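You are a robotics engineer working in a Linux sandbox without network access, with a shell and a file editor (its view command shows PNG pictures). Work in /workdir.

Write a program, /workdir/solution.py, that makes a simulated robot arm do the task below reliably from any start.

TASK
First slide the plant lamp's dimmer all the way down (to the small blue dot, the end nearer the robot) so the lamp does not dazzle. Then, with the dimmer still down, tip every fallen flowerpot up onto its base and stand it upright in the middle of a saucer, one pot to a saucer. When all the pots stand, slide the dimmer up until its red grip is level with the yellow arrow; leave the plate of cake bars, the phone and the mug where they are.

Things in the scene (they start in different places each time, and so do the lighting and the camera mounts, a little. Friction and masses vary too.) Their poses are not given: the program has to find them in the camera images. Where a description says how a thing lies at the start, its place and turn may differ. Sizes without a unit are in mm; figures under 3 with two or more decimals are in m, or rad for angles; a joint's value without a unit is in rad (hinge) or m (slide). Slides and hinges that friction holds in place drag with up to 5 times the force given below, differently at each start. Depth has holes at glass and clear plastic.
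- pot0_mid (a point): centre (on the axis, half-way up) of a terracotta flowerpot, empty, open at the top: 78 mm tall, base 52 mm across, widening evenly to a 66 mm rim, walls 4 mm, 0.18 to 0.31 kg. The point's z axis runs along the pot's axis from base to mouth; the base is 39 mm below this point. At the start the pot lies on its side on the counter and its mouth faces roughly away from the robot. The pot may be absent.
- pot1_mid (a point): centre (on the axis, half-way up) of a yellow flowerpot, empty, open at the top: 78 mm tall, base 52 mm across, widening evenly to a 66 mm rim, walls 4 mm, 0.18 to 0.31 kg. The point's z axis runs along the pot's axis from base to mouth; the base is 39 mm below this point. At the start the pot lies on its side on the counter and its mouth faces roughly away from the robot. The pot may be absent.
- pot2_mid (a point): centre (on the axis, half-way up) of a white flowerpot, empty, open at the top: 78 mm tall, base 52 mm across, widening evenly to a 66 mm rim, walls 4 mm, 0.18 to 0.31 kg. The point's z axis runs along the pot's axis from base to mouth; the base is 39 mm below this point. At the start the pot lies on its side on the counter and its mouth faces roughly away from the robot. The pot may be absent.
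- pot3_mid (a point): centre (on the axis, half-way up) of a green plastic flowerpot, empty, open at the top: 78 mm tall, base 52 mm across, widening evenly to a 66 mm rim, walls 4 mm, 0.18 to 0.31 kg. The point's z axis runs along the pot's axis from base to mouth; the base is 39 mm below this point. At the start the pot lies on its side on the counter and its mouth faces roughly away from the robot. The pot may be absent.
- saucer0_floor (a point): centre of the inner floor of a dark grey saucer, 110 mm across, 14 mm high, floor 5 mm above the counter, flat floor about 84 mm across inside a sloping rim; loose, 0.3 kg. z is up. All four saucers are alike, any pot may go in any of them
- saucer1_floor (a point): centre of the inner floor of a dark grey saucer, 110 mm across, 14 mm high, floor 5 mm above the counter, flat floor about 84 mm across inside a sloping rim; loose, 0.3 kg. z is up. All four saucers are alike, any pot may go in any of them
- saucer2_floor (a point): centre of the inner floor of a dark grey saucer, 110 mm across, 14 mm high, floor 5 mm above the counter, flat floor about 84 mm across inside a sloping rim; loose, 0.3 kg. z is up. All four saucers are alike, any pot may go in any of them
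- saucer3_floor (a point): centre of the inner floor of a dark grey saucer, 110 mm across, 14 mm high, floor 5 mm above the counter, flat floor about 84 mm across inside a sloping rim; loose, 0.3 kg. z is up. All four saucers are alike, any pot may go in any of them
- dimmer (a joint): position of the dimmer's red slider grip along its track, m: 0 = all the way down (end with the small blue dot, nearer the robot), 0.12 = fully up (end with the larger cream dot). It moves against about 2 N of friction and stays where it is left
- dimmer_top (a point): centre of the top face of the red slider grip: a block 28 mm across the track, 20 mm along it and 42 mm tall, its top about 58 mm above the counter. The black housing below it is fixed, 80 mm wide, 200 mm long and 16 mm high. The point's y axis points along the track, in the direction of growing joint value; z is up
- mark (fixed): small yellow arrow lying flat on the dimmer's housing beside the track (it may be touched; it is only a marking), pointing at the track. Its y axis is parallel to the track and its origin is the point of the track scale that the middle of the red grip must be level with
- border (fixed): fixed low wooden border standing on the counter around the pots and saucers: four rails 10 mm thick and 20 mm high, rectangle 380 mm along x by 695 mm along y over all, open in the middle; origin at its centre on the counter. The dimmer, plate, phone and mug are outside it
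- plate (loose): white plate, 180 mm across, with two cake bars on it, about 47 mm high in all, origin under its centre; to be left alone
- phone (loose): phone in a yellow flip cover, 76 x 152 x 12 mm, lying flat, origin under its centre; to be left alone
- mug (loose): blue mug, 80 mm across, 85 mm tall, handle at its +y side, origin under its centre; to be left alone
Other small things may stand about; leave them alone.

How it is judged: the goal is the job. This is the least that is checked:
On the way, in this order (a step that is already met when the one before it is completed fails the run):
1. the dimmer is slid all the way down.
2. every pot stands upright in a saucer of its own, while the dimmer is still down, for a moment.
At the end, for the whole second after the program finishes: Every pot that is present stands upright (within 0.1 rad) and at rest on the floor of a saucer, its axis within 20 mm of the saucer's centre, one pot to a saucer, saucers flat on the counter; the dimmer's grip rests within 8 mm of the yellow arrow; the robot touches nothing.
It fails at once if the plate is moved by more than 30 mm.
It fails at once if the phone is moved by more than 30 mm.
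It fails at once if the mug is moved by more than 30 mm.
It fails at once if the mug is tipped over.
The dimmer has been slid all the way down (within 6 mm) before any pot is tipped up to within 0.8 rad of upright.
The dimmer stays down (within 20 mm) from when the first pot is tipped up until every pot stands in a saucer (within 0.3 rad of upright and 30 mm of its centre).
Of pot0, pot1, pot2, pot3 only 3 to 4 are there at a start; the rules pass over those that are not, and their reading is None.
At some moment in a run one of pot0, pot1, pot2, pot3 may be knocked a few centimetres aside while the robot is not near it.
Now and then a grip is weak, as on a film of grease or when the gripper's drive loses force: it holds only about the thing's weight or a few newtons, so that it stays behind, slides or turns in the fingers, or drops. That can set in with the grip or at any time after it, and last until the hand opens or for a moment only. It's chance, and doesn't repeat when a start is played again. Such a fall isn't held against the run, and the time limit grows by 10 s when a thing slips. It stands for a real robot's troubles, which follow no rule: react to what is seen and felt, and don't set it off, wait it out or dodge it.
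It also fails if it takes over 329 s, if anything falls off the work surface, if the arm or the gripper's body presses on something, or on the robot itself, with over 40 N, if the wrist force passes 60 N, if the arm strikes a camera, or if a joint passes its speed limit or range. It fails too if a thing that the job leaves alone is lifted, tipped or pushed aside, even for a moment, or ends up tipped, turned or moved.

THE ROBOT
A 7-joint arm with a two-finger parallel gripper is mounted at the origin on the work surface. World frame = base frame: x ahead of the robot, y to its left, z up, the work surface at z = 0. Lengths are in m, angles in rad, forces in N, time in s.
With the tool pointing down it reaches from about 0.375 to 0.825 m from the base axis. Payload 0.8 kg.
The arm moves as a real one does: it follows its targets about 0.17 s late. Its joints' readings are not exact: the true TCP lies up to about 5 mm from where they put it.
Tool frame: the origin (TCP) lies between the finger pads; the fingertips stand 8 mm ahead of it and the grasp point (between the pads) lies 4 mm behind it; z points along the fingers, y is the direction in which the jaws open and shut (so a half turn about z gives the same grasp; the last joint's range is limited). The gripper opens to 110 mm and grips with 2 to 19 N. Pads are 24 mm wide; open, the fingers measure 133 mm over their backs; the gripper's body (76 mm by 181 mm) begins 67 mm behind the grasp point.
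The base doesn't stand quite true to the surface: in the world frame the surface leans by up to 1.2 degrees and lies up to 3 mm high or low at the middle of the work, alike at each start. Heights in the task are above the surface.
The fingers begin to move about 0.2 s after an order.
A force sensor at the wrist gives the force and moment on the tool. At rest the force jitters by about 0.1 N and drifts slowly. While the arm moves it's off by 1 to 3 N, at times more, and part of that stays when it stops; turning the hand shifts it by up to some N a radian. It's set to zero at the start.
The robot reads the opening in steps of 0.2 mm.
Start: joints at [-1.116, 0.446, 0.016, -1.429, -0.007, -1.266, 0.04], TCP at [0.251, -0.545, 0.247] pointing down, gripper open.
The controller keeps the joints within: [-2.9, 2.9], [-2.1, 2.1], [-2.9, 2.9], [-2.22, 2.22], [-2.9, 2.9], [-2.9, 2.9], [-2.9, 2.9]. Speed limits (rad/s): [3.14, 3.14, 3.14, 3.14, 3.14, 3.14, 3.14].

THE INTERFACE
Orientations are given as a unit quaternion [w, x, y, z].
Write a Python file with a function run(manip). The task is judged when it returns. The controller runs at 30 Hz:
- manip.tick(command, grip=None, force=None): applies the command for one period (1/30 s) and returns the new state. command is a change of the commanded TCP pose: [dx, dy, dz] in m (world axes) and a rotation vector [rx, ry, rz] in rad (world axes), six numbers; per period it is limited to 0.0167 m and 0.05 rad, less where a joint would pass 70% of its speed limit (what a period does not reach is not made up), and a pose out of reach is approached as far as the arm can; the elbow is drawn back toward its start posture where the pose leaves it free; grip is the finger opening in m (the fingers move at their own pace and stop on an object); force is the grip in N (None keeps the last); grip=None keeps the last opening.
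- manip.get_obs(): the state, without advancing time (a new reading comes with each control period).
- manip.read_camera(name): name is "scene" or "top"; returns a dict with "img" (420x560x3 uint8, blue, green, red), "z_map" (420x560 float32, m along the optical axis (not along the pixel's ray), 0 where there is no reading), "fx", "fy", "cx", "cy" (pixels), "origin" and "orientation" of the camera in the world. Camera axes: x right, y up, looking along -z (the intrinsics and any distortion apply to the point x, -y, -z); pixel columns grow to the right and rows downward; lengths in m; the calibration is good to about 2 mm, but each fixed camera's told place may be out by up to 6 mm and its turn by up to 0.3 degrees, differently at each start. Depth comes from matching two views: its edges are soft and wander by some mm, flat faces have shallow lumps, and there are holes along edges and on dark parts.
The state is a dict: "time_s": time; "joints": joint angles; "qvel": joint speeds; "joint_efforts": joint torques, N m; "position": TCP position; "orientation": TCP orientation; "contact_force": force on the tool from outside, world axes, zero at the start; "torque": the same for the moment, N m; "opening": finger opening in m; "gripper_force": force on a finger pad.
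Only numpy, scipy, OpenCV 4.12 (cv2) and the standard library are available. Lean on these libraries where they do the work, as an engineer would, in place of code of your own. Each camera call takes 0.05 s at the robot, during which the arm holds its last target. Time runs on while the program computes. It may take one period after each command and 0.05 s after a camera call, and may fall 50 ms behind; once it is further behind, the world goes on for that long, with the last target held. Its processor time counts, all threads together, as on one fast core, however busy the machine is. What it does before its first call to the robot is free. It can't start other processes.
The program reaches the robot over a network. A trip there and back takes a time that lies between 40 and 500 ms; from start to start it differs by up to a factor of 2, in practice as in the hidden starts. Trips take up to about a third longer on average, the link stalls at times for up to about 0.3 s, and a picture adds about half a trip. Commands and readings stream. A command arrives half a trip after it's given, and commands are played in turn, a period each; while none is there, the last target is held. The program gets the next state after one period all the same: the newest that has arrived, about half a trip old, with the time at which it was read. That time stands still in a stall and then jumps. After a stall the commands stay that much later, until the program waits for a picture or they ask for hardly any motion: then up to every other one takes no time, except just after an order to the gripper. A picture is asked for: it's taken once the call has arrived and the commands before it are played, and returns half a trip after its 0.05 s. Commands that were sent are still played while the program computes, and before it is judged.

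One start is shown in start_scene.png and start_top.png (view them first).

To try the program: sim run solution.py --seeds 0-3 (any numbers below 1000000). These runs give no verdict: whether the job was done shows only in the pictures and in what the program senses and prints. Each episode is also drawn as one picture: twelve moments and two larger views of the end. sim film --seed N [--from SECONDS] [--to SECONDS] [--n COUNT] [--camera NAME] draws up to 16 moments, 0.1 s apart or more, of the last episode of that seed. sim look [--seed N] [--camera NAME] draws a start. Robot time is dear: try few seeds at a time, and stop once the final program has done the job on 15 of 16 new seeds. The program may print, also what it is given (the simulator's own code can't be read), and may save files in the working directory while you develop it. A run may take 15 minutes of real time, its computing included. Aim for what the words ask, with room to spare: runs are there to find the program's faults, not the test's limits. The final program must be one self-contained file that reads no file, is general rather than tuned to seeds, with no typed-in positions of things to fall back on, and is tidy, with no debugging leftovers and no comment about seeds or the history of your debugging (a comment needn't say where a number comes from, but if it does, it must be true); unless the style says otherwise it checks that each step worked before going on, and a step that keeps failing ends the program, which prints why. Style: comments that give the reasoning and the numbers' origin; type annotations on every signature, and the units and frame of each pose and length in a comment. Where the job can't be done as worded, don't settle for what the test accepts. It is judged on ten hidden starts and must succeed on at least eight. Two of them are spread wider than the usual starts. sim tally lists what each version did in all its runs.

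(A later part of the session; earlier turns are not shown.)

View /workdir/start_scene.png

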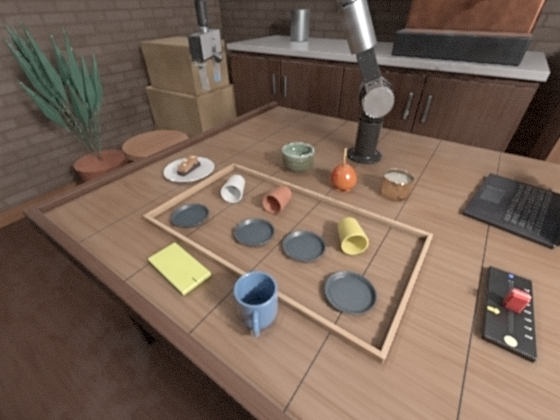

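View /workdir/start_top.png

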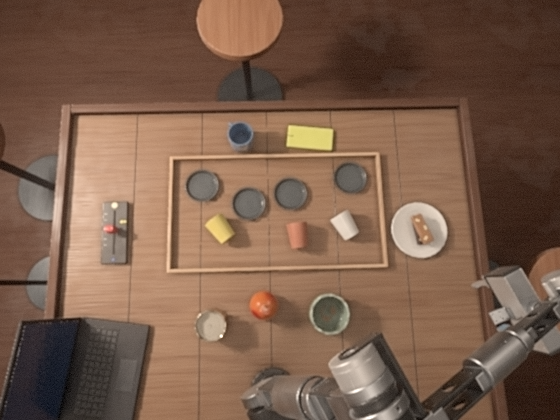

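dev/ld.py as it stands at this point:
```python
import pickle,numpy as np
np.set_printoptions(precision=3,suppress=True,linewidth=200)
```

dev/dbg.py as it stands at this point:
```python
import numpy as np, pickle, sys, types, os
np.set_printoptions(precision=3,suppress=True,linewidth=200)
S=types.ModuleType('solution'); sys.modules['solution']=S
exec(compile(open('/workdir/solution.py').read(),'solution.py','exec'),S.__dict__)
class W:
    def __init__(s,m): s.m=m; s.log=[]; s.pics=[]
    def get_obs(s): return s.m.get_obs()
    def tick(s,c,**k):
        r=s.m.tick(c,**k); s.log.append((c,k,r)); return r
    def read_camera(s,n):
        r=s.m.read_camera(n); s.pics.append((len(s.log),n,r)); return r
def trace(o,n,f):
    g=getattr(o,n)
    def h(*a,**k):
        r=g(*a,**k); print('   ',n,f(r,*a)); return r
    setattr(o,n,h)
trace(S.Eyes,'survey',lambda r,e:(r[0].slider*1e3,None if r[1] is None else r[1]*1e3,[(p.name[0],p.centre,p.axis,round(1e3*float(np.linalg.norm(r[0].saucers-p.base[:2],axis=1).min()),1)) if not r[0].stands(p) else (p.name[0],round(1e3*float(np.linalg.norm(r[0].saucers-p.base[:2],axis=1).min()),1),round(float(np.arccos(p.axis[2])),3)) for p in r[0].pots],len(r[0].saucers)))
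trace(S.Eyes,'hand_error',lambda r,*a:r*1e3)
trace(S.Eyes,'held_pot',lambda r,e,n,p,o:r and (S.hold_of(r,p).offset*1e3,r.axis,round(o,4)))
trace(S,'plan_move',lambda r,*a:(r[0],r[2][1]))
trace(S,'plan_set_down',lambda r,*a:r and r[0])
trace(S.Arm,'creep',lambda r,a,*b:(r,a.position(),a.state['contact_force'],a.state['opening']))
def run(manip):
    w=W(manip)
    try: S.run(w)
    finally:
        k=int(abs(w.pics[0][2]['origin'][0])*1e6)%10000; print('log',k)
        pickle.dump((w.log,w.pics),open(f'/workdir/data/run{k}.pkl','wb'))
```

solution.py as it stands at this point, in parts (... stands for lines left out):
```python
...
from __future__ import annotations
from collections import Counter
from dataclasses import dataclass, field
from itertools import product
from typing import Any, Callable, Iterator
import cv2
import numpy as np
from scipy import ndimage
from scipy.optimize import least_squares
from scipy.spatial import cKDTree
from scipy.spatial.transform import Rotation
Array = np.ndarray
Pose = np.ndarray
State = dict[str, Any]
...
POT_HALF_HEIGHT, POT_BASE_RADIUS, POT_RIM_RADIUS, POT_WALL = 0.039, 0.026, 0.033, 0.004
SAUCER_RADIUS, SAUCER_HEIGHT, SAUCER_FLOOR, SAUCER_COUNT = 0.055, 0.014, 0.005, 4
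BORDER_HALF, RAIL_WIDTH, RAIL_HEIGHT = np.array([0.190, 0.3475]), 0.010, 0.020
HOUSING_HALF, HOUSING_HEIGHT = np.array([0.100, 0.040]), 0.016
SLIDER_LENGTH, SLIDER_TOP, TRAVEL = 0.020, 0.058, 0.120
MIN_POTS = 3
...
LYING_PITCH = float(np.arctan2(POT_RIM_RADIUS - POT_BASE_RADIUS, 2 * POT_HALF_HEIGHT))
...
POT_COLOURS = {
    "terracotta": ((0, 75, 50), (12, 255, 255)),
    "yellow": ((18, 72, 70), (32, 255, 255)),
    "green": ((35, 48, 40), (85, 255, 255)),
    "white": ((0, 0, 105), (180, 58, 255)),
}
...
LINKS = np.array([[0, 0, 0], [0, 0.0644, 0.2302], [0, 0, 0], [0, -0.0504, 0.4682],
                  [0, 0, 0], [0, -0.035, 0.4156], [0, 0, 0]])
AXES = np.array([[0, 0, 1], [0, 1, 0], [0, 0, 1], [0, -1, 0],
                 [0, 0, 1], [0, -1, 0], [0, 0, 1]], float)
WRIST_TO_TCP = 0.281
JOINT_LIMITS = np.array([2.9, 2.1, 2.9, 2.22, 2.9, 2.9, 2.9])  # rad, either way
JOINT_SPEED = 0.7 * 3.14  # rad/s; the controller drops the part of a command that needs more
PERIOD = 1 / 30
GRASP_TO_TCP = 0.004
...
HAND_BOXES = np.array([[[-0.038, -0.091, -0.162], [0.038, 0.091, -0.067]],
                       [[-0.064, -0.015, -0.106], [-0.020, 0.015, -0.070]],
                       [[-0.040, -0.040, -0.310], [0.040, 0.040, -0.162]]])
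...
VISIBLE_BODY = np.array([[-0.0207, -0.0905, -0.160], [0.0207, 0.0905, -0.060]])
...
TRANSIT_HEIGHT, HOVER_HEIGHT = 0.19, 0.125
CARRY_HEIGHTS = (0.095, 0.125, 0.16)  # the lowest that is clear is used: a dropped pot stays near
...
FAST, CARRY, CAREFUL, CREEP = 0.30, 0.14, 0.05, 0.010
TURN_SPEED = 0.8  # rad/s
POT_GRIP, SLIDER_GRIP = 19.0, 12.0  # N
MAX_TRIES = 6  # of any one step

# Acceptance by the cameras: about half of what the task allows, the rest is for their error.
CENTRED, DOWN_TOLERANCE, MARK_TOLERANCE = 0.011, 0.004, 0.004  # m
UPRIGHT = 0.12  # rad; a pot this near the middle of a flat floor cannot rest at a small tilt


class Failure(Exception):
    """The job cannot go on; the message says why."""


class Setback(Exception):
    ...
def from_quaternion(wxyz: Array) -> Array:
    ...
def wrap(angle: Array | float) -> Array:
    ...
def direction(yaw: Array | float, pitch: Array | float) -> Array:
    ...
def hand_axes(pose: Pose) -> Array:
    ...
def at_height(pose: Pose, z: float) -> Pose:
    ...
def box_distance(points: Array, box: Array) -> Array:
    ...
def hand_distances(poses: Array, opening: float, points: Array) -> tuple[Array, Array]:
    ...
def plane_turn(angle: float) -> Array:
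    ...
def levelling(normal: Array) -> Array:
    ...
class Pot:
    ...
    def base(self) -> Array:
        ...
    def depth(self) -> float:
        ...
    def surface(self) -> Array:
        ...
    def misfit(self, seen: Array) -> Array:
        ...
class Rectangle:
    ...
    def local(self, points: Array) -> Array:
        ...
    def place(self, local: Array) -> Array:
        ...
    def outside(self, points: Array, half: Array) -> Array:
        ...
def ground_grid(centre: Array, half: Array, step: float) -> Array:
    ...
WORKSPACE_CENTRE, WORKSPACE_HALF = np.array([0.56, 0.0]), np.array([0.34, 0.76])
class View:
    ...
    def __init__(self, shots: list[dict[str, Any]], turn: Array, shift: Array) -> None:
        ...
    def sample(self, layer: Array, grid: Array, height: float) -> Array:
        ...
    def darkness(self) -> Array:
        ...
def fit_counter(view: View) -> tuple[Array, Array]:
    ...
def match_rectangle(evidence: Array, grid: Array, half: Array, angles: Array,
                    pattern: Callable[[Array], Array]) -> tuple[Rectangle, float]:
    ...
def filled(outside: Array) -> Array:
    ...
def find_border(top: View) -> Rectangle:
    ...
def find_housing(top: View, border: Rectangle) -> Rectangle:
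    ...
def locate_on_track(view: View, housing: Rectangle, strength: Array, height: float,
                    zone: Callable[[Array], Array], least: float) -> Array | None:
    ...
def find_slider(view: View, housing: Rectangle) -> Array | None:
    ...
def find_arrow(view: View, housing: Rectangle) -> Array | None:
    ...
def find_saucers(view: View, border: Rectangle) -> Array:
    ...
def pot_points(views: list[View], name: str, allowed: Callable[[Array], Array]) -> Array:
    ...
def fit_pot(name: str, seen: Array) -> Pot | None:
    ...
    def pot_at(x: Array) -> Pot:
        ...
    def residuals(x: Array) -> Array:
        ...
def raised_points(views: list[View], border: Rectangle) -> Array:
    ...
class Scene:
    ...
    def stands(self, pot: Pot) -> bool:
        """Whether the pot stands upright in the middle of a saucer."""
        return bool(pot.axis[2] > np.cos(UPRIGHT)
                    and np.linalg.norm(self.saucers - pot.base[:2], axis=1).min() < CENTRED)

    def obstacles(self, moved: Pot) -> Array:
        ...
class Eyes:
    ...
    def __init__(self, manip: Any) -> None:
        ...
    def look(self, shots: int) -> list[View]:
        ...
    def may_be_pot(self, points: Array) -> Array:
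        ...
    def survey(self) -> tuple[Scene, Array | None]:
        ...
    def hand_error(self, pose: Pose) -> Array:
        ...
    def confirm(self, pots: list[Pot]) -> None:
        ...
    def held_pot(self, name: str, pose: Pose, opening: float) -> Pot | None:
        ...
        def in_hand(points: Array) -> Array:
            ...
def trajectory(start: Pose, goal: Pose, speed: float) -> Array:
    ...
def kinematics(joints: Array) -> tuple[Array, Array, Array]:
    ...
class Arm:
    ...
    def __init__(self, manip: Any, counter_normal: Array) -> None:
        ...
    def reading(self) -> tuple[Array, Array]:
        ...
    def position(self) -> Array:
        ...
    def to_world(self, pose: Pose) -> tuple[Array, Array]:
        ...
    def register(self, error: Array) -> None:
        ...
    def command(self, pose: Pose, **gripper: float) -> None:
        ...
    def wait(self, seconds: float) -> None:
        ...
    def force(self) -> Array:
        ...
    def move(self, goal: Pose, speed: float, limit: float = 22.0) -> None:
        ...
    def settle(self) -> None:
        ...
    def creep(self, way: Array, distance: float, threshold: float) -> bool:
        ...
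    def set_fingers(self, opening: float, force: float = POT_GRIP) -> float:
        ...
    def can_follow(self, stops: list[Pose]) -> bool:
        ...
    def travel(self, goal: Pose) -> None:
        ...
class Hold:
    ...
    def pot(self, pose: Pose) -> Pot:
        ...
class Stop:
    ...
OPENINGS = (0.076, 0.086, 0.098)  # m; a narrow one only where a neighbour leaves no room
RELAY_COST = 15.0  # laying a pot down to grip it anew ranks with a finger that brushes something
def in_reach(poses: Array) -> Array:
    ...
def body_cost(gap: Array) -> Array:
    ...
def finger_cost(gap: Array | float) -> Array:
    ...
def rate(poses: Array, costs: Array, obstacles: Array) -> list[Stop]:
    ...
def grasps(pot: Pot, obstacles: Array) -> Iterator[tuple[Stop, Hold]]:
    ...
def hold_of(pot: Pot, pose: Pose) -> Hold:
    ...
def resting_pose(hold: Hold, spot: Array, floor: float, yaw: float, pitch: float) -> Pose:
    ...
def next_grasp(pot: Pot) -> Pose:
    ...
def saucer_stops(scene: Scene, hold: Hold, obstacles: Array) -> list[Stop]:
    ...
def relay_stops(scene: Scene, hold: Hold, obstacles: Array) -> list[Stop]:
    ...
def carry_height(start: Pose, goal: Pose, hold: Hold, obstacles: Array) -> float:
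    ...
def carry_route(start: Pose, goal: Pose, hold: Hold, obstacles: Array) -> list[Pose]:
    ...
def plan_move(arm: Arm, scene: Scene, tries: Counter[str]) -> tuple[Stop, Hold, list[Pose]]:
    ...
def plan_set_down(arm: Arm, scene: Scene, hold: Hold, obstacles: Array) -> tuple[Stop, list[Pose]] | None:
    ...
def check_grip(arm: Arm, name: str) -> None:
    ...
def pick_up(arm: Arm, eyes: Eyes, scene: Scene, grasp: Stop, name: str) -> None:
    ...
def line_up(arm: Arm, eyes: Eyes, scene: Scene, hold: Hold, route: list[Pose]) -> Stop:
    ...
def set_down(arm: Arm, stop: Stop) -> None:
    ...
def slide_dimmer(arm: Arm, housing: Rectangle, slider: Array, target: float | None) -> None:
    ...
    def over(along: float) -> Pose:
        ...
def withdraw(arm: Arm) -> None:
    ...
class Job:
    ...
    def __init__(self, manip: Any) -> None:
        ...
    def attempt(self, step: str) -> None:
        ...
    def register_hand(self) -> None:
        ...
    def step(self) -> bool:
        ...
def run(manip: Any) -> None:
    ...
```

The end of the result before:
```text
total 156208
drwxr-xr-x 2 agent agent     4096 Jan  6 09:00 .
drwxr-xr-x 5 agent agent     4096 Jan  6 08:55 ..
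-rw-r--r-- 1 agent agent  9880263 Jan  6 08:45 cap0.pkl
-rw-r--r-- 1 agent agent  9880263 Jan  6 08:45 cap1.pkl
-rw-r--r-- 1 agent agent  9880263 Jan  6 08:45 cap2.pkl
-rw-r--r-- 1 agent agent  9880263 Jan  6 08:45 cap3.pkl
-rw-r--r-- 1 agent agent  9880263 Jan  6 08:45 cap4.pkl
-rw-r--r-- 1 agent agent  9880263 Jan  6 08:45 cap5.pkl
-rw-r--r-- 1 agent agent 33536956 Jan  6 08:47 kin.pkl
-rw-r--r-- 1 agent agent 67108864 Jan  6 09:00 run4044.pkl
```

```bash
cd /workdir; rm data/run4044.pkl; python3 - <<'E'
s=open('dev/dbg.py').read()
s=s.replace("r=s.m.read_camera(n); s.pics.append((len(s.log),n,r)); return r","r=s.m.read_camera(n); s.pics.append((len(s.log),n,dict(r,z_map=(r['z_map']*1e4).clip(0,65535).astype('u2')))); return r")
s=s.replace("        pickle.dump((w.log,w.pics),open(f'/workdir/data/run{k}.pkl','wb'))","""        pickle.dump(w.log,open(f'/workdir/data/log{k}.pkl','wb'))
        for i in range(0,len(w.pics),40): pickle.dump(w.pics[i:i+40],open(f'/workdir/data/pic{k}_{i//40}.pkl','wb'))""")
open('dev/dbg.py','w').write(s)
s=open('solution.py').read()
s=s.replace("UPRIGHT = 0.12","UPRIGHT = 0.25").replace("self.saucers - pot.base[:2], axis=1).min() < CENTRED","self.saucers - pot.centre[:2], axis=1).min() < CENTRED")
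open('solution.py','w').write(s)
E
sed -i 's/p.base\[:2\]/p.centre[:2]/g' dev/dbg.py
sim film --seed 1 --from 36 --to 55 --n 16 --camera scene; sim run dev/dbg.py --seeds 2-3
```

```text
picture: /workdir/pics/part_0_1.png
seed 2: ran (259.39 s, 12.17 s of it while the program computed)
  peaks (forces smoothed over 0.04 s; joint_speed as a share of its limit): {'wrist_N': 48.46, 'joint_speed': 0.48}
  printed:
        survey (array([45.761, -0.542]), array([ 38.444, -28.66 ]), [('y', array([ 0.454, -0.114,  0.029]), array([0.941, 0.332, 0.067]), 201.8), ('g', array([ 0.464, -0.281,  0.029]), array([ 0.87, -0.49,  0.05]), 187.0), ('w', array([0.491, 0.059, 0.029]), array([0.989, 0.141, 0.04 ]), 175.7)], 4)
        hand_error [ 3.129 -4.877  0.547]
      8.4 s: slide the dimmer down
        creep (False, array([0.477, 0.415, 0.044]), array([11.851,  1.046, -1.822]), 0.01992)
        survey (array([-58.955,  -1.956]), array([ 38.731, -26.244]), [('t', array([0.458, 0.417, 0.06 ]), array([-0.195,  0.023,  0.981]), 264.8), ('y', array([ 0.454, -0.113,  0.029]), array([0.951, 0.3  , 0.073]), 202.2), ('g', array([ 0.464, -0.281,  0.028]), array([ 0.875, -0.48 ,  0.068]), 186.7), ('w', array([0.486, 0.058, 0.028]), array([0.991, 0.128, 0.043]), 181.4)], 4)
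        plan_move (Stop(cost=0.0, pose=array([0.458, 0.417, 0.06 , 1.571, 0.   ]), opening=0.098), array([0.667, 0.059, 0.095, 0.088, 0.023]))
     31.9 s: terracotta
     48.0 s: recover: the terracotta pot is not in the fingers
        survey (array([-59.023,  -1.935]), array([ 38.78 , -26.318]), [('t', array([0.459, 0.418, 0.061]), array([-0.171,  0.093,  0.981]), 264.9), ('y', array([ 0.452, -0.113,  0.028]), array([0.955, 0.29 , 0.06 ]), 203.4), ('g', array([ 0.432, -0.244,  0.028]), array([ 0.816, -0.575,  0.059]), 215.2), ('w', array([0.492, 0.059, 0.029]), array([0.993, 0.109, 0.042]), 175.3)], 4)
        plan_move (Stop(cost=0.0, pose=array([ 0.492,  0.059,  0.029,  0.109, -0.838]), opening=0.098), array([0.667, 0.059, 0.095, 0.088, 0.691]))
     59.9 s: white
        held_pot (array([ 1.255,  0.993, -1.207]), array([-0.04 ,  0.078,  0.996]), 0.0622)
        plan_set_down Stop(cost=1.1995118020641855, pose=array([0.667, 0.06 , 0.042, 0.088, 0.658]), opening=0.098)
        creep (True, array([0.668, 0.06 , 0.047]), array([-1.354,  0.794,  3.26 ]), 0.06225)
        survey (array([-59.078,  -2.093]), array([ 38.733, -26.149]), [('t', array([0.46 , 0.437, 0.04 ]), array([-0.168,  0.986, -0.02 ]), 280.1), ('y', array([ 0.451, -0.114,  0.029]), array([0.957, 0.279, 0.075]), 204.9), ('g', array([ 0.433, -0.245,  0.029]), array([ 0.818, -0.574,  0.047]), 214.5), ('w', 2.2, 0.045)], 4)
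        plan_move (Stop(cost=0.0, pose=array([ 0.451, -0.114,  0.029,  0.283, -0.716]), opening=0.098), array([ 0.655, -0.096,  0.095, -0.145,  0.78 ]))
     87.2 s: yellow
        held_pot (array([ 2.219, -0.378, -1.907]), array([-0.011,  0.   ,  1.   ]), 0.0614)
        plan_set_down Stop(cost=1.9039791048912786, pose=array([ 0.655, -0.096,  0.041, -0.145,  0.769]), opening=0.098)
        creep (True, array([ 0.655, -0.096,  0.045]), array([-1.496,  0.956,  3.224]), 0.061419999999999995)
        survey (array([-59.166,  -2.05 ]), array([ 38.688, -26.231]), [('t', array([0.458, 0.416, 0.06 ]), array([-0.179,  0.07 ,  0.981]), 263.9), ('y', 2.9, 0.065), ('g', array([ 0.432, -0.245,  0.028]), array([ 0.811, -0.583,  0.049]), 215.0), ('w', 2.4, 0.037)], 4)
        plan_move (Stop(cost=0.0, pose=array([ 0.432, -0.245,  0.028, -0.623, -0.838]), opening=0.098), array([ 0.648, -0.244,  0.095, -0.21 ,  0.684]))
    110.8 s: green
        held_pot (array([ 0.301, -0.12 , -5.561]), array([-0.008, -0.018,  1.   ]), 0.0613)
        plan_set_down Stop(cost=3.0375244833036477, pose=array([ 0.651, -0.245,  0.039, -0.21 ,  0.68 ]), opening=0.098)
        creep (True, array([ 0.652, -0.245,  0.043]), array([0.653, 0.658, 2.758]), 0.061253999999999996)
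        survey (array([-58.951,  -1.95 ]), array([ 38.778, -26.155]), [('t', array([0.462, 0.439, 0.039]), array([-0.1  ,  0.994, -0.044]), 280.7), ('y', 2.6, 0.033), ('g', 2.2, 0.022), ('w', 1.9, 0.044)], 4)
        plan_move (Stop(cost=1.7215701405552848, pose=array([ 0.462,  0.439,  0.039,  1.671, -0.96 ]), opening=0.098), array([0.612, 0.202, 0.095, 0.318, 0.655]))
    130.7 s: terracotta
    143.6 s: recover: the terracotta pot is not in the fingers
        survey (array([-59.03 ,  -2.171]), array([ 38.56 , -26.263]), [('t', array([0.458, 0.418, 0.06 ]), array([-0.173,  0.126,  0.977]), 265.7), ('y', 1.5, 0.052), ('g', 2.3, 0.04), ('w', 2.4, 0.04)], 4)
        plan_move (Stop(cost=0.0, pose=array([0.458, 0.418, 0.06 , 1.047, 0.   ]), opening=0.098), array([0.612, 0.202, 0.095, 0.318, 0.023]))
    156.3 s: terracotta
    168.6 s: recover: the terracotta pot is not in the fingers
        survey (array([-59.054,  -1.956]), array([ 38.708, -26.158]), [('t', array([0.46 , 0.438, 0.04 ]), array([-0.156,  0.987, -0.024]), 280.6), ('y', 1.2, 0.056), ('g', 2.5, 0.02), ('w', 2.2, 0.046)], 4)
        plan_move (Stop(cost=1.2366043409291274, pose=array([ 0.46 ,  0.438,  0.04 ,  1.728, -0.716]), opening=0.098), array([0.612, 0.202, 0.095, 0.318, 0.879]))
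    179.4 s: terracotta
    192.4 s: recover: the terracotta pot is not in the fingers
        survey (array([-59.019,  -1.822]), array([ 38.741, -26.123]), [('t', array([0.449, 0.41 , 0.032]), array([-0.992,  0.127, -0.015]), 264.3), ('y', 1.9, 0.042), ('g', 2.4, 0.049), ('w', 2.4, 0.038)], 4)
        plan_move (Stop(cost=2.1777175391821624, pose=array([ 0.449,  0.41 ,  0.032,  3.015, -0.593]), opening=0.098), array([0.612, 0.202, 0.095, 0.168, 0.992]))
    205.0 s: terracotta
    219.4 s: recover: the hand does not reach its pose
        survey (array([-59.005,  -2.091]), array([ 38.915, -26.258]), [('t', array([0.462, 0.439, 0.041]), array([-0.081,  0.996, -0.021]), 280.7), ('y', 1.7, 0.055), ('g', 2.9, 0.051), ('w', 2.3, 0.04)], 4)
        plan_move (Stop(cost=1.561344170383874, pose=array([ 0.462,  0.439,  0.041,  1.652, -0.96 ]), opening=0.098), array([0.612, 0.202, 0.095, 0.318, 0.632]))
    231.3 s: terracotta
    243.9 s: recover: the terracotta pot is not in the fingers
        survey (array([-59.033,  -2.103]), array([ 38.897, -26.262]), [('t', array([0.46 , 0.438, 0.041]), array([-0.184,  0.982,  0.041]), 280.7), ('y', 1.6, 0.063), ('g', 2.6, 0.033), ('w', 2.3, 0.037)], 4)
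        plan_move (Stop(cost=0.4414268431650452, pose=array([ 0.46 ,  0.438,  0.041,  1.756, -0.593]), opening=0.098), array([0.612, 0.202, 0.095, 0.318, 0.936]))
    stopped: 'terracotta' has not worked in 6 tries
    log 1850
seed 3: ran (156.36 s, 2.96 s of it while the program computed)
  peaks (forces smoothed over 0.04 s; joint_speed as a share of its limit): {'wrist_N': 11.8, 'joint_speed': 0.2}
  printed:
        survey (array([14.35 ,  0.882]), array([ 18.782, -28.534]), [('t', array([ 0.454, -0.069,  0.026]), array([ 0.968, -0.236,  0.089]), 195.4), ('y', array([0.506, 0.062, 0.029]), array([0.995, 0.073, 0.073]), 135.8), ('g', array([0.442, 0.211, 0.028]), array([ 0.888, -0.458,  0.049]), 198.0), ('w', array([ 0.482, -0.188,  0.027]), array([0.933, 0.348, 0.089]), 140.8)], 4)
        hand_error [ 0.768 -8.04  -0.96 ]
      7.5 s: slide the dimmer down
        creep (False, array([0.469, 0.426, 0.044]), array([8.691, 0.259, 1.579]), 0.020086)
        survey (array([-55.486,  -0.321]), array([ 18.102, -26.281]), [('t', array([ 0.454, -0.07 ,  0.027]), array([ 0.975, -0.206,  0.089]), 195.7), ('y', array([0.507, 0.062, 0.029]), array([0.994, 0.058, 0.091]), 134.4), ('g', array([0.444, 0.21 , 0.028]), array([ 0.886, -0.458,  0.069]), 195.9), ('w', array([ 0.482, -0.188,  0.027]), array([0.934, 0.348, 0.086]), 140.9)], 4)
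     30.7 s: slide the dimmer down
        creep (True, array([0.469, 0.426, 0.044]), array([8.341, 0.278, 1.576]), 0.020086)
        survey (array([-55.408,  -0.636]), array([ 18.362, -26.055]), [('t', array([ 0.457, -0.07 ,  0.027]), array([ 0.969, -0.235,  0.082]), 191.8), ('y', array([0.504, 0.062, 0.029]), array([0.995, 0.07 , 0.069]), 137.0), ('g', array([0.423, 0.264, 0.028]), array([ 0.776, -0.627,  0.069]), 219.3), ('w', array([ 0.482, -0.189,  0.028]), array([0.919, 0.387, 0.073]), 140.4)], 4)
     55.2 s: slide the dimmer down
        creep (True, array([0.469, 0.425, 0.044]), array([8.316, 0.56 , 2.032]), 0.020086)
        survey (array([-55.424,  -0.691]), array([ 18.177, -26.039]), [('t', array([ 0.456, -0.069,  0.027]), array([ 0.971, -0.222,  0.089]), 193.6), ('y', array([0.505, 0.062, 0.028]), array([0.994, 0.086, 0.066]), 136.5), ('g', array([0.423, 0.264, 0.028]), array([ 0.776, -0.626,  0.072]), 219.4), ('w', array([ 0.483, -0.188,  0.028]), array([0.912, 0.404, 0.074]), 140.2)], 4)
     79.6 s: slide the dimmer down
        creep (False, array([0.469, 0.425, 0.044]), array([ 7.161, -0.143,  2.401]), 0.01992)
        survey (array([-55.584,  -0.598]), array([ 18.251, -26.353]), [('t', array([ 0.453, -0.069,  0.026]), array([ 0.97 , -0.227,  0.089]), 196.2), ('y', array([0.507, 0.062, 0.029]), array([0.995, 0.072, 0.068]), 134.5), ('g', array([0.423, 0.265, 0.027]), array([ 0.783, -0.618,  0.074]), 220.0), ('w', array([ 0.482, -0.189,  0.028]), array([0.912, 0.404, 0.068]), 140.9)], 4)
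    104.6 s: slide the dimmer down
        creep (False, array([0.469, 0.425, 0.044]), array([7.295, 0.198, 3.093]), 0.01992)
        survey (array([-55.877,  -0.706]), array([ 18.013, -26.156]), [('t', array([ 0.453, -0.069,  0.026]), array([ 0.968, -0.235,  0.089]), 196.5), ('y', array([0.506, 0.062, 0.029]), array([0.995, 0.071, 0.067]), 135.0), ('g', array([0.423, 0.264, 0.027]), array([ 0.784, -0.615,  0.081]), 219.3), ('w', array([ 0.482, -0.188,  0.027]), array([0.931, 0.357, 0.079]), 140.9)], 4)
    129.2 s: slide the dimmer down
        creep (True, array([0.468, 0.425, 0.044]), array([7.57 , 0.125, 2.489]), 0.020086)
        survey (array([-55.772,  -0.596]), array([ 18.214, -26.209]), [('t', array([ 0.453, -0.069,  0.026]), array([ 0.966, -0.241,  0.089]), 196.6), ('y', array([0.505, 0.062, 0.028]), array([0.994, 0.081, 0.074]), 136.1), ('g', array([0.424, 0.264, 0.028]), array([ 0.777, -0.626,  0.068]), 219.1), ('w', array([ 0.481, -0.189,  0.027]), array([0.916, 0.394, 0.072]), 141.6)], 4)
    stopped: 'slide the dimmer down' has not worked in 6 tries
    log 420
seed 2 drawn, picture: /workdir/pics/film_10_2.png
seed 3 drawn, picture: /workdir/pics/film_10_3.png
2 run
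```

View /workdir/pics/part_0_1.png

```bash
cd /workdir; cat > dev/ld.py <<'E'
import pickle,glob,numpy as np,cv2,sys
sys.path.insert(0,'/workdir')
import solution as S
np.set_printoptions(precision=3,suppress=True,linewidth=200)
def load(k):
    log=pickle.load(open(f'data/log{k}.pkl','rb'));pics=[]
    for i in range(len(glob.glob(f'data/pic{k}_*.pkl'))): pics+=pickle.load(open(f'data/pic{k}_{i}.pkl','rb'))
    return log,[(i,n,dict(c,z_map=(c['z_map']/1e4).astype('f4'))) for i,n,c in pics]
class M:
    def __init__(s,pics): s.p=pics; s.i=0
    def read_camera(s,n):
        assert s.p[s.i][1]==n; s.i+=1; return s.p[s.i-1][2]
def surveys(p): return [i for i in range(8,len(p)-3) if [x[1] for x in p[i:i+4]]==['top','top','scene','scene'] and p[i][0]==p[i+3][0] and (i==8 or i>16)]
def show(log,t0,t1,step=3):
    cmd=np.cumsum([c[:3] for c,k,s in log],0)+log[0][2]['position']
    for i,(c,k,s) in enumerate(log):
        if t0<s['time_s']<t1 and (i%step==0 or k): print('%.2f'%s['time_s'],(cmd[i]*1e3).round(1),(s['position']*1e3).round(1),s['contact_force'].round(1),round(s['opening']*1e3,1),round(s['gripper_force'],1),k or '')
E
cat > dev/t.py <<'E'
from ld import *
log,p=load(420);show(log,13,21.5,4);print();show(log,38,44,4)
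ims=[]
for k in(420,1850):
    log,p=load(k);m=M(p);e=S.Eyes(m)
    for i in surveys(p)[:2]:
        m.i=i;v=e.look(2);row=[]
        for w in v:
            g=e.housing.place(S.ground_grid(np.zeros(2),np.array([.13,.07]),.0006))[::-1,::-1]
            im=np.nan_to_num(w.sample(w.image,g,.016)).astype('u1');c=np.array(im.shape[1::-1])//2
            cv2.rectangle(im,tuple(c-[67,167]),tuple(c+[67,167]),(0,255,0),1);row.append(im)
            print(k,i,S.find_slider(w,e.housing),S.find_arrow(w,e.housing))
        ims.append(np.vstack(row))
cv2.imwrite('dev/a.png',np.hstack(ims))
E
python3 dev/t.py
```

View /workdir/dev/a.png

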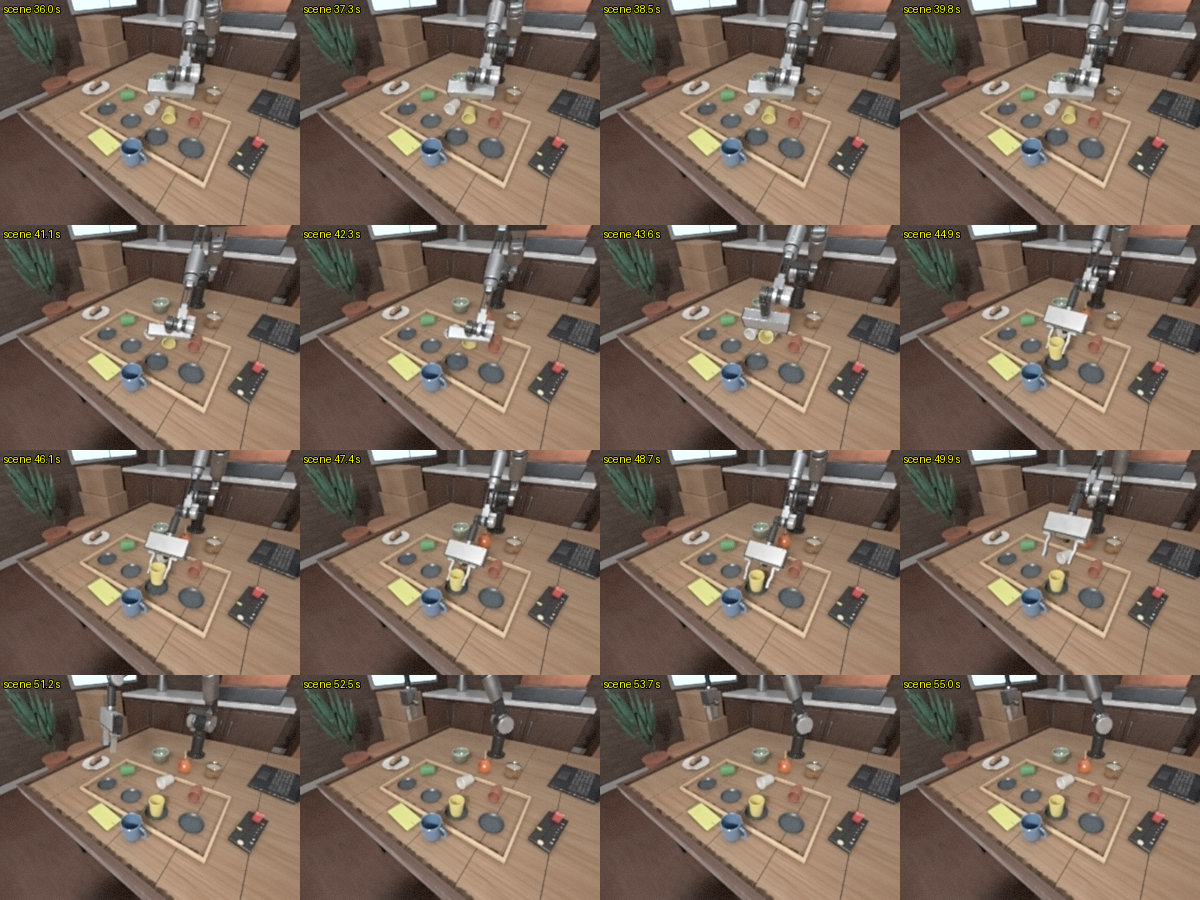

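```text
13.17 [538.9 425.9  85.6] [538.8 425.7  85.7] [-1.1 -0.6 -0.1] 50.0 0.0 
13.30 [538.9 425.9  85.6] [538.8 425.8  85.7] [-0.9 -0.6 -0.2] 50.0 0.0 
13.43 [538.9 425.9  85.6] [538.8 425.8  85.6] [-0.6 -0.6 -0.5] 50.0 0.0 
13.57 [538.9 425.9  85.6] [538.8 425.8  85.7] [-1.1 -0.5 -0.2] 50.0 0.0 
13.70 [538.9 425.9  85.6] [538.8 425.8  85.7] [-0.9 -0.6 -0.3] 50.0 0.0 
13.83 [538.9 425.9  85.6] [538.8 425.8  85.7] [-0.9 -0.4 -0.2] 50.0 0.0 
13.97 [538.9 425.9  85.6] [538.8 425.8  85.7] [-0.9 -0.7 -0.4] 50.0 0.0 
14.10 [538.9 425.9  84.2] [538.8 425.8  85.7] [-1.1 -0.5 -0.2] 50.0 0.0 
14.23 [538.9 425.8  78.8] [538.9 425.9  85.4] [-0.9 -0.5 -0.4] 50.0 0.0 
14.37 [539.  425.8  70.6] [539.4 426.2  83.2] [-0.8 -0.6  0. ] 50.0 0.0 
14.50 [539.1 425.7  61.1] [540.7 427.2  78.4] [-1.  -0.4 -0.2] 50.0 0.0 
14.63 [539.2 425.6  51.5] [541.4 427.5  70.7] [-1.  -0.7  0. ] 50.0 0.0 
14.77 [539.2 425.5  43.3] [540.2 426.4  60.1] [-1.3 -0.6 -0.3] 50.0 0.0 
14.90 [539.3 425.4  38. ] [539.6 425.8  50.3] [-1.4 -0.9 -0.4] 50.0 0.0 
15.03 [539.3 425.4  36.6] [539.3 425.5  42.7] [-1.1 -0.8 -0.7] 50.0 0.0 {'grip': 0.0, 'force': 12.0}
15.17 [539.3 425.4  36.6] [539.2 425.3  38.3] [-0.8 -0.3  0.1] 50.0 0.0 
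15.30 [539.3 425.4  36.6] [539.3 425.3  37.1] [-0.9 -0.7  0. ] 49.0 0.0 
15.43 [539.3 425.4  36.6] [539.2 425.3  36.8] [-0.8 -0.6 -0.1] 33.5 0.0 
15.57 [539.3 425.4  36.6] [537.1 425.6  36.6] [-6.3 -3.4  7.1] 19.9 12.0 
15.70 [539.3 425.4  36.6] [537.1 425.5  36.6] [-4.7 -2.   4.8] 19.9 12.0 
15.83 [538.3 425.6  36.6] [537.1 425.5  36.6] [-5.1 -2.1  4.3] 19.9 12.0 
15.97 [534.2 426.4  36.5] [537.1 425.5  36.6] [-6.1 -2.3  4.1] 19.9 12.0 
16.10 [527.7 427.6  36.5] [537.1 425.5  36.5] [-5.  -3.1  9.8] 19.9 12.0 
16.23 [519.4 429.   36.4] [536.8 425.5  36.5] [ 2.  -2.5  6.6] 19.9 12.0 
16.37 [510.1 430.5  36.3] [535.5 425.6  36.6] [9.4 0.5 0.8] 20.1 12.1 
16.50 [500.5 431.8  36.2] [528.  426.7  36.5] [9.1 0.1 1.1] 20.1 12.1 
16.63 [491.2 433.   36.1] [518.9 427.9  36.4] [ 8.9 -0.   1.4] 20.1 12.1 
16.77 [483.  433.9  36. ] [509.5 429.2  36.4] [ 9.3 -0.1  1.2] 20.1 12.1 
16.90 [476.6 434.5  35.9] [500.5 430.4  36.2] [9.2 0.3 1. ] 20.1 12.1 
17.03 [472.6 434.9  35.9] [492.7 431.5  36.2] [9.2 0.3 1.5] 20.1 12.0 
17.17 [471.6 434.9  35.9] [486.7 432.3  36.2] [9.3 0.5 0.7] 20.1 12.0 
17.30 [471.6 434.9  35.9] [483.2 432.8  36.1] [9.1 0.2 1.1] 20.1 12.0 
17.43 [471.6 434.9  35.9] [482.2 432.9  36.1] [8.9 0.4 1.3] 20.1 12.0 
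17.57 [471.6 434.9  35.9] [482.  432.9  36.1] [9.1 0.6 1. ] 20.1 12.0 
17.70 [470.3 435.1  35.9] [481.8 433.   36.1] [9.2 0.7 0.6] 20.1 12.0 
17.83 [469.  435.3  35.9] [481.5 433.   36.1] [9.  0.5 1.3] 20.1 12.1 
17.97 [467.7 435.5  35.8] [480.4 433.1  36.1] [9.2 0.3 1.5] 20.1 12.0 
18.10 [466.3 435.7  35.8] [479.1 433.3  36.1] [8.8 0.3 1.2] 20.1 12.0 
18.23 [465.  435.9  35.8] [477.8 433.5  36. ] [9.2 0.3 1.3] 20.1 12.0 
18.37 [463.7 436.1  35.8] [476.5 433.7  36. ] [9.1 0.4 1.5] 20.1 12.0 
18.50 [462.4 436.2  35.8] [475.2 433.9  36.1] [9.3 0.3 1.3] 20.1 12.0 
18.63 [461.1 436.4  35.8] [473.9 434.   36. ] [9.3 0.2 1.2] 20.1 12.0 
18.77 [459.7 436.6  35.8] [472.6 434.2  36. ] [9.  0.5 1.4] 20.1 12.0 
18.90 [458.4 436.8  35.7] [471.3 434.4  36. ] [9.2 0.2 1.5] 20.1 12.0 
19.03 [457.8 436.9  35.7] [470.  434.6  36. ] [9.  0.1 1.7] 20.1 12.0 
19.17 [457.8 436.9  35.7] [468.8 434.7  36. ] [9.1 0.1 1.3] 20.1 12.0 
19.30 [457.8 436.9  35.7] [468.3 434.8  36. ] [8.9 0.3 1.5] 20.1 12.0 
19.43 [457.8 436.9  35.7] [468.2 434.8  36. ] [9.  0.  1.4] 20.1 12.0 
19.57 [457.8 436.9  35.7] [468.1 434.8  36. ] [8.9 0.3 0.9] 20.1 12.0 
19.70 [457.8 436.9  35.7] [468.  434.8  36. ] [9.2 0.3 0.8] 20.1 12.0 {'grip': 0.05, 'force': 12.0}
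19.83 [457.8 436.9  35.7] [468.  434.8  36. ] [9.1 0.2 0.4] 20.1 12.0 
19.97 [457.8 436.9  35.7] [467.6 435.   35.9] [5.7 0.4 1.3] 21.1 3.2 
20.10 [457.8 436.9  35.7] [461.4 433.9  33.5] [-0.9 -1.  -0.8] 36.5 0.0 
20.23 [457.8 436.9  35.7] [459.2 434.3  33.4] [-1.  -0.5 -0.1] 48.8 0.0 
20.37 [457.8 436.9  35.7] [458.2 435.8  34.7] [-1.  -0.6 -0.1] 50.0 0.0 
20.50 [457.7 436.9  38.5] [457.8 436.4  35.3] [-1.  -0.5 -0.3] 50.0 0.0 
20.63 [457.6 437.1  56.7] [457.5 436.4  35.9] [-0.8 -0.4 -0.7] 50.0 0.0 
20.77 [457.3 437.4  83. ] [455.7 434.7  42.3] [-1.5 -0.7 -1.3] 50.0 0.0 
20.90 [457.1 437.6 106.5] [455.  434.4  61.3] [-1.  -0.5  0. ] 50.0 0.0 
21.03 [457.  437.7 116.7] [455.9 435.7  86.7] [-1.  -0.2 -0. ] 50.0 0.0 
21.17 [456.9 437.8 129.6] [456.3 436.6 106.8] [-0.5 -0.5  0.5] 50.0 0.0 
21.30 [456.7 438.1 156.1] [456.1 436.7 117.8] [-0.9 -0.6 -0.8] 50.0 0.0 
21.43 [456.5 438.3 178.1] [455.8 437.1 135.5] [-1.2  0.3 -0.6] 50.0 0.0 

38.12 [469.5 434.4  84.8] [469.4 434.3  84.9] [-0.9 -0.5 -0.3] 50.0 0.0 
38.25 [469.5 434.4  84.9] [469.5 434.3  84.9] [-0.8 -0.6  0.1] 50.0 0.0 
38.38 [469.5 434.4  84.9] [469.5 434.3  84.9] [-0.8 -0.7 -0.3] 50.0 0.0 
38.52 [469.5 434.4  84.9] [469.5 434.3  84.9] [-0.8 -0.5  0. ] 50.0 0.0 
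38.65 [469.5 434.4  84.9] [469.5 434.3  84.9] [-0.9 -0.6 -0.1] 50.0 0.0 
38.78 [469.5 434.4  84.9] [469.5 434.3  85. ] [-0.7 -0.3 -0. ] 50.0 0.0 
38.92 [469.5 434.4  84.9] [469.5 434.3  85. ] [-0.9 -0.6 -0.1] 50.0 0.0 
39.05 [469.5 434.4  84.9] [469.5 434.3  84.9] [-0.7 -0.7 -0. ] 50.0 0.0 
39.18 [469.5 434.4  84.9] [469.5 434.3  85. ] [-0.7 -0.7 -0. ] 50.0 0.0 
39.32 [469.5 434.4  84.9] [469.5 434.3  85. ] [-0.7 -0.7 -0.1] 50.0 0.0 
39.45 [469.5 434.4  84.9] [469.5 434.3  85. ] [-0.8 -0.6  0.1] 50.0 0.0 
39.58 [469.5 434.4  84.9] [469.5 434.3  85. ] [-0.8 -0.7  0.2] 50.0 0.0 
39.72 [469.5 434.4  84.9] [469.5 434.3  85. ] [-0.9 -0.7 -0.1] 50.0 0.0 
39.85 [469.5 434.4  84.3] [469.5 434.3  85. ] [-0.9 -0.5  0.1] 50.0 0.0 
39.98 [469.6 434.4  79.8] [469.6 434.4  84.8] [-0.5 -0.6  0. ] 50.0 0.0 
40.12 [469.7 434.3  72.2] [469.9 434.7  82.9] [-1.1 -0.8  0.1] 50.0 0.0 
40.25 [469.7 434.2  62.8] [471.1 435.7  78.4] [-1.1 -0.4  0.2] 50.0 0.0 
40.38 [469.8 434.1  53.1] [472.1 436.5  71.1] [-1.  -0.3  0. ] 50.0 0.0 
40.52 [469.9 434.1  44.5] [471.  435.3  60.7] [-1.4 -0.4  0.1] 50.0 0.0 
40.65 [470.  434.   38.3] [470.3 434.5  50.8] [-1.4 -0.4  0.1] 50.0 0.0 
40.78 [470.  434.   35.9] [470.  434.1  42.8] [-0.9 -0.3  0.1] 50.0 0.0 
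40.82 [470.  434.   35.9] [470.  434.   41.3] [-0.8 -0.6  0.1] 50.0 0.0 {'grip': 0.0, 'force': 12.0}
40.92 [470.  434.   35.9] [469.9 433.9  37.9] [-0.8 -0.4 -0. ] 50.0 0.0 
41.05 [470.  434.   35.9] [470.  433.9  36.5] [-0.9 -0.6 -0.1] 49.8 0.0 
41.18 [470.  434.   35.9] [469.9 433.8  36.2] [-0.8 -0.3  0.1] 35.7 0.0 
41.32 [470.  434.   35.9] [468.1 434.   35.9] [-5.2 -2.4  7.6] 19.9 12.0 
41.45 [470.  434.   35.9] [468.1 434.   35.9] [-4.2 -1.8  4.4] 19.9 12.0 
41.58 [470.3 433.9  35.9] [468.1 434.   35.9] [-4.6 -1.7  3.7] 19.9 12.0 
41.72 [471.4 433.8  35.9] [468.1 434.   35.9] [-5.1 -1.2  5.5] 19.9 12.0 
41.85 [471.5 433.8  35.9] [468.1 434.   35.9] [-4.8 -0.3  7.8] 19.9 12.0 
41.98 [471.5 433.8  35.9] [468.1 434.   35.9] [-5.8 -0.6  9.2] 19.9 12.0 
42.12 [471.5 433.8  35.9] [468.1 433.9  35.9] [-5.9 -0.7  9.7] 19.9 12.0 
42.25 [470.8 433.9  35.9] [468.1 434.   35.9] [-6.1 -0.9  9.6] 19.9 12.0 
42.38 [469.5 434.   35.9] [468.2 433.9  35.9] [-5.9 -0.9  9.1] 19.9 12.0 
42.52 [468.2 434.2  35.9] [468.1 433.9  35.9] [-4.2 -0.2  6.3] 19.9 12.0 
42.65 [466.8 434.4  35.9] [468.1 434.   35.9] [-3.8 -0.8  4.4] 19.9 12.0 
42.78 [465.5 434.6  35.8] [468.1 434.   35.9] [-3.7 -1.8  2.3] 19.9 12.0 
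42.92 [464.2 434.8  35.8] [468.  434.   35.9] [-3.1 -2.3  5.3] 19.9 12.0 
43.05 [462.9 435.   35.8] [468.  434.   35.9] [-2.5 -2.8  8.7] 19.9 12.0 
43.18 [461.6 435.2  35.8] [468.  434.   35.9] [-1.1 -2.4  9.8] 19.9 12.0 
43.32 [460.2 435.3  35.8] [467.9 433.9  35.9] [ 0.9 -1.9  7.8] 19.9 12.0 
43.45 [458.9 435.5  35.8] [467.8 434.   35.9] [ 2.8 -1.5  6.1] 19.9 12.0 
43.58 [457.6 435.7  35.8] [467.8 433.9  35.9] [ 5.2 -0.9  4.6] 19.9 12.0 
43.72 [457.6 435.7  35.8] [467.8 433.9  35.9] [ 6.9 -0.1  2.7] 19.9 12.0 
43.85 [467.8 434.3  35.9] [467.7 433.9  35.9] [8.5 0.3 1.8] 20.1 12.0 
43.98 [467.8 434.3  35.9] [467.7 433.9  35.9] [8.1 1.2 1.6] 20.1 12.0 
420 8 [0.014 0.001] [ 0.019 -0.029]
420 8 [ 0.011 -0.004] [ 0.017 -0.03 ]
420 18 [-0.055 -0.   ] [ 0.018 -0.026]
420 18 [-0.054 -0.004] [ 0.017 -0.03 ]
1850 8 [ 0.046 -0.001] [ 0.038 -0.029]
1850 8 [ 0.042 -0.   ] [ 0.037 -0.028]
1850 18 [-0.059 -0.002] [ 0.039 -0.026]
1850 18 [-0.058 -0.001] [ 0.037 -0.028]
```

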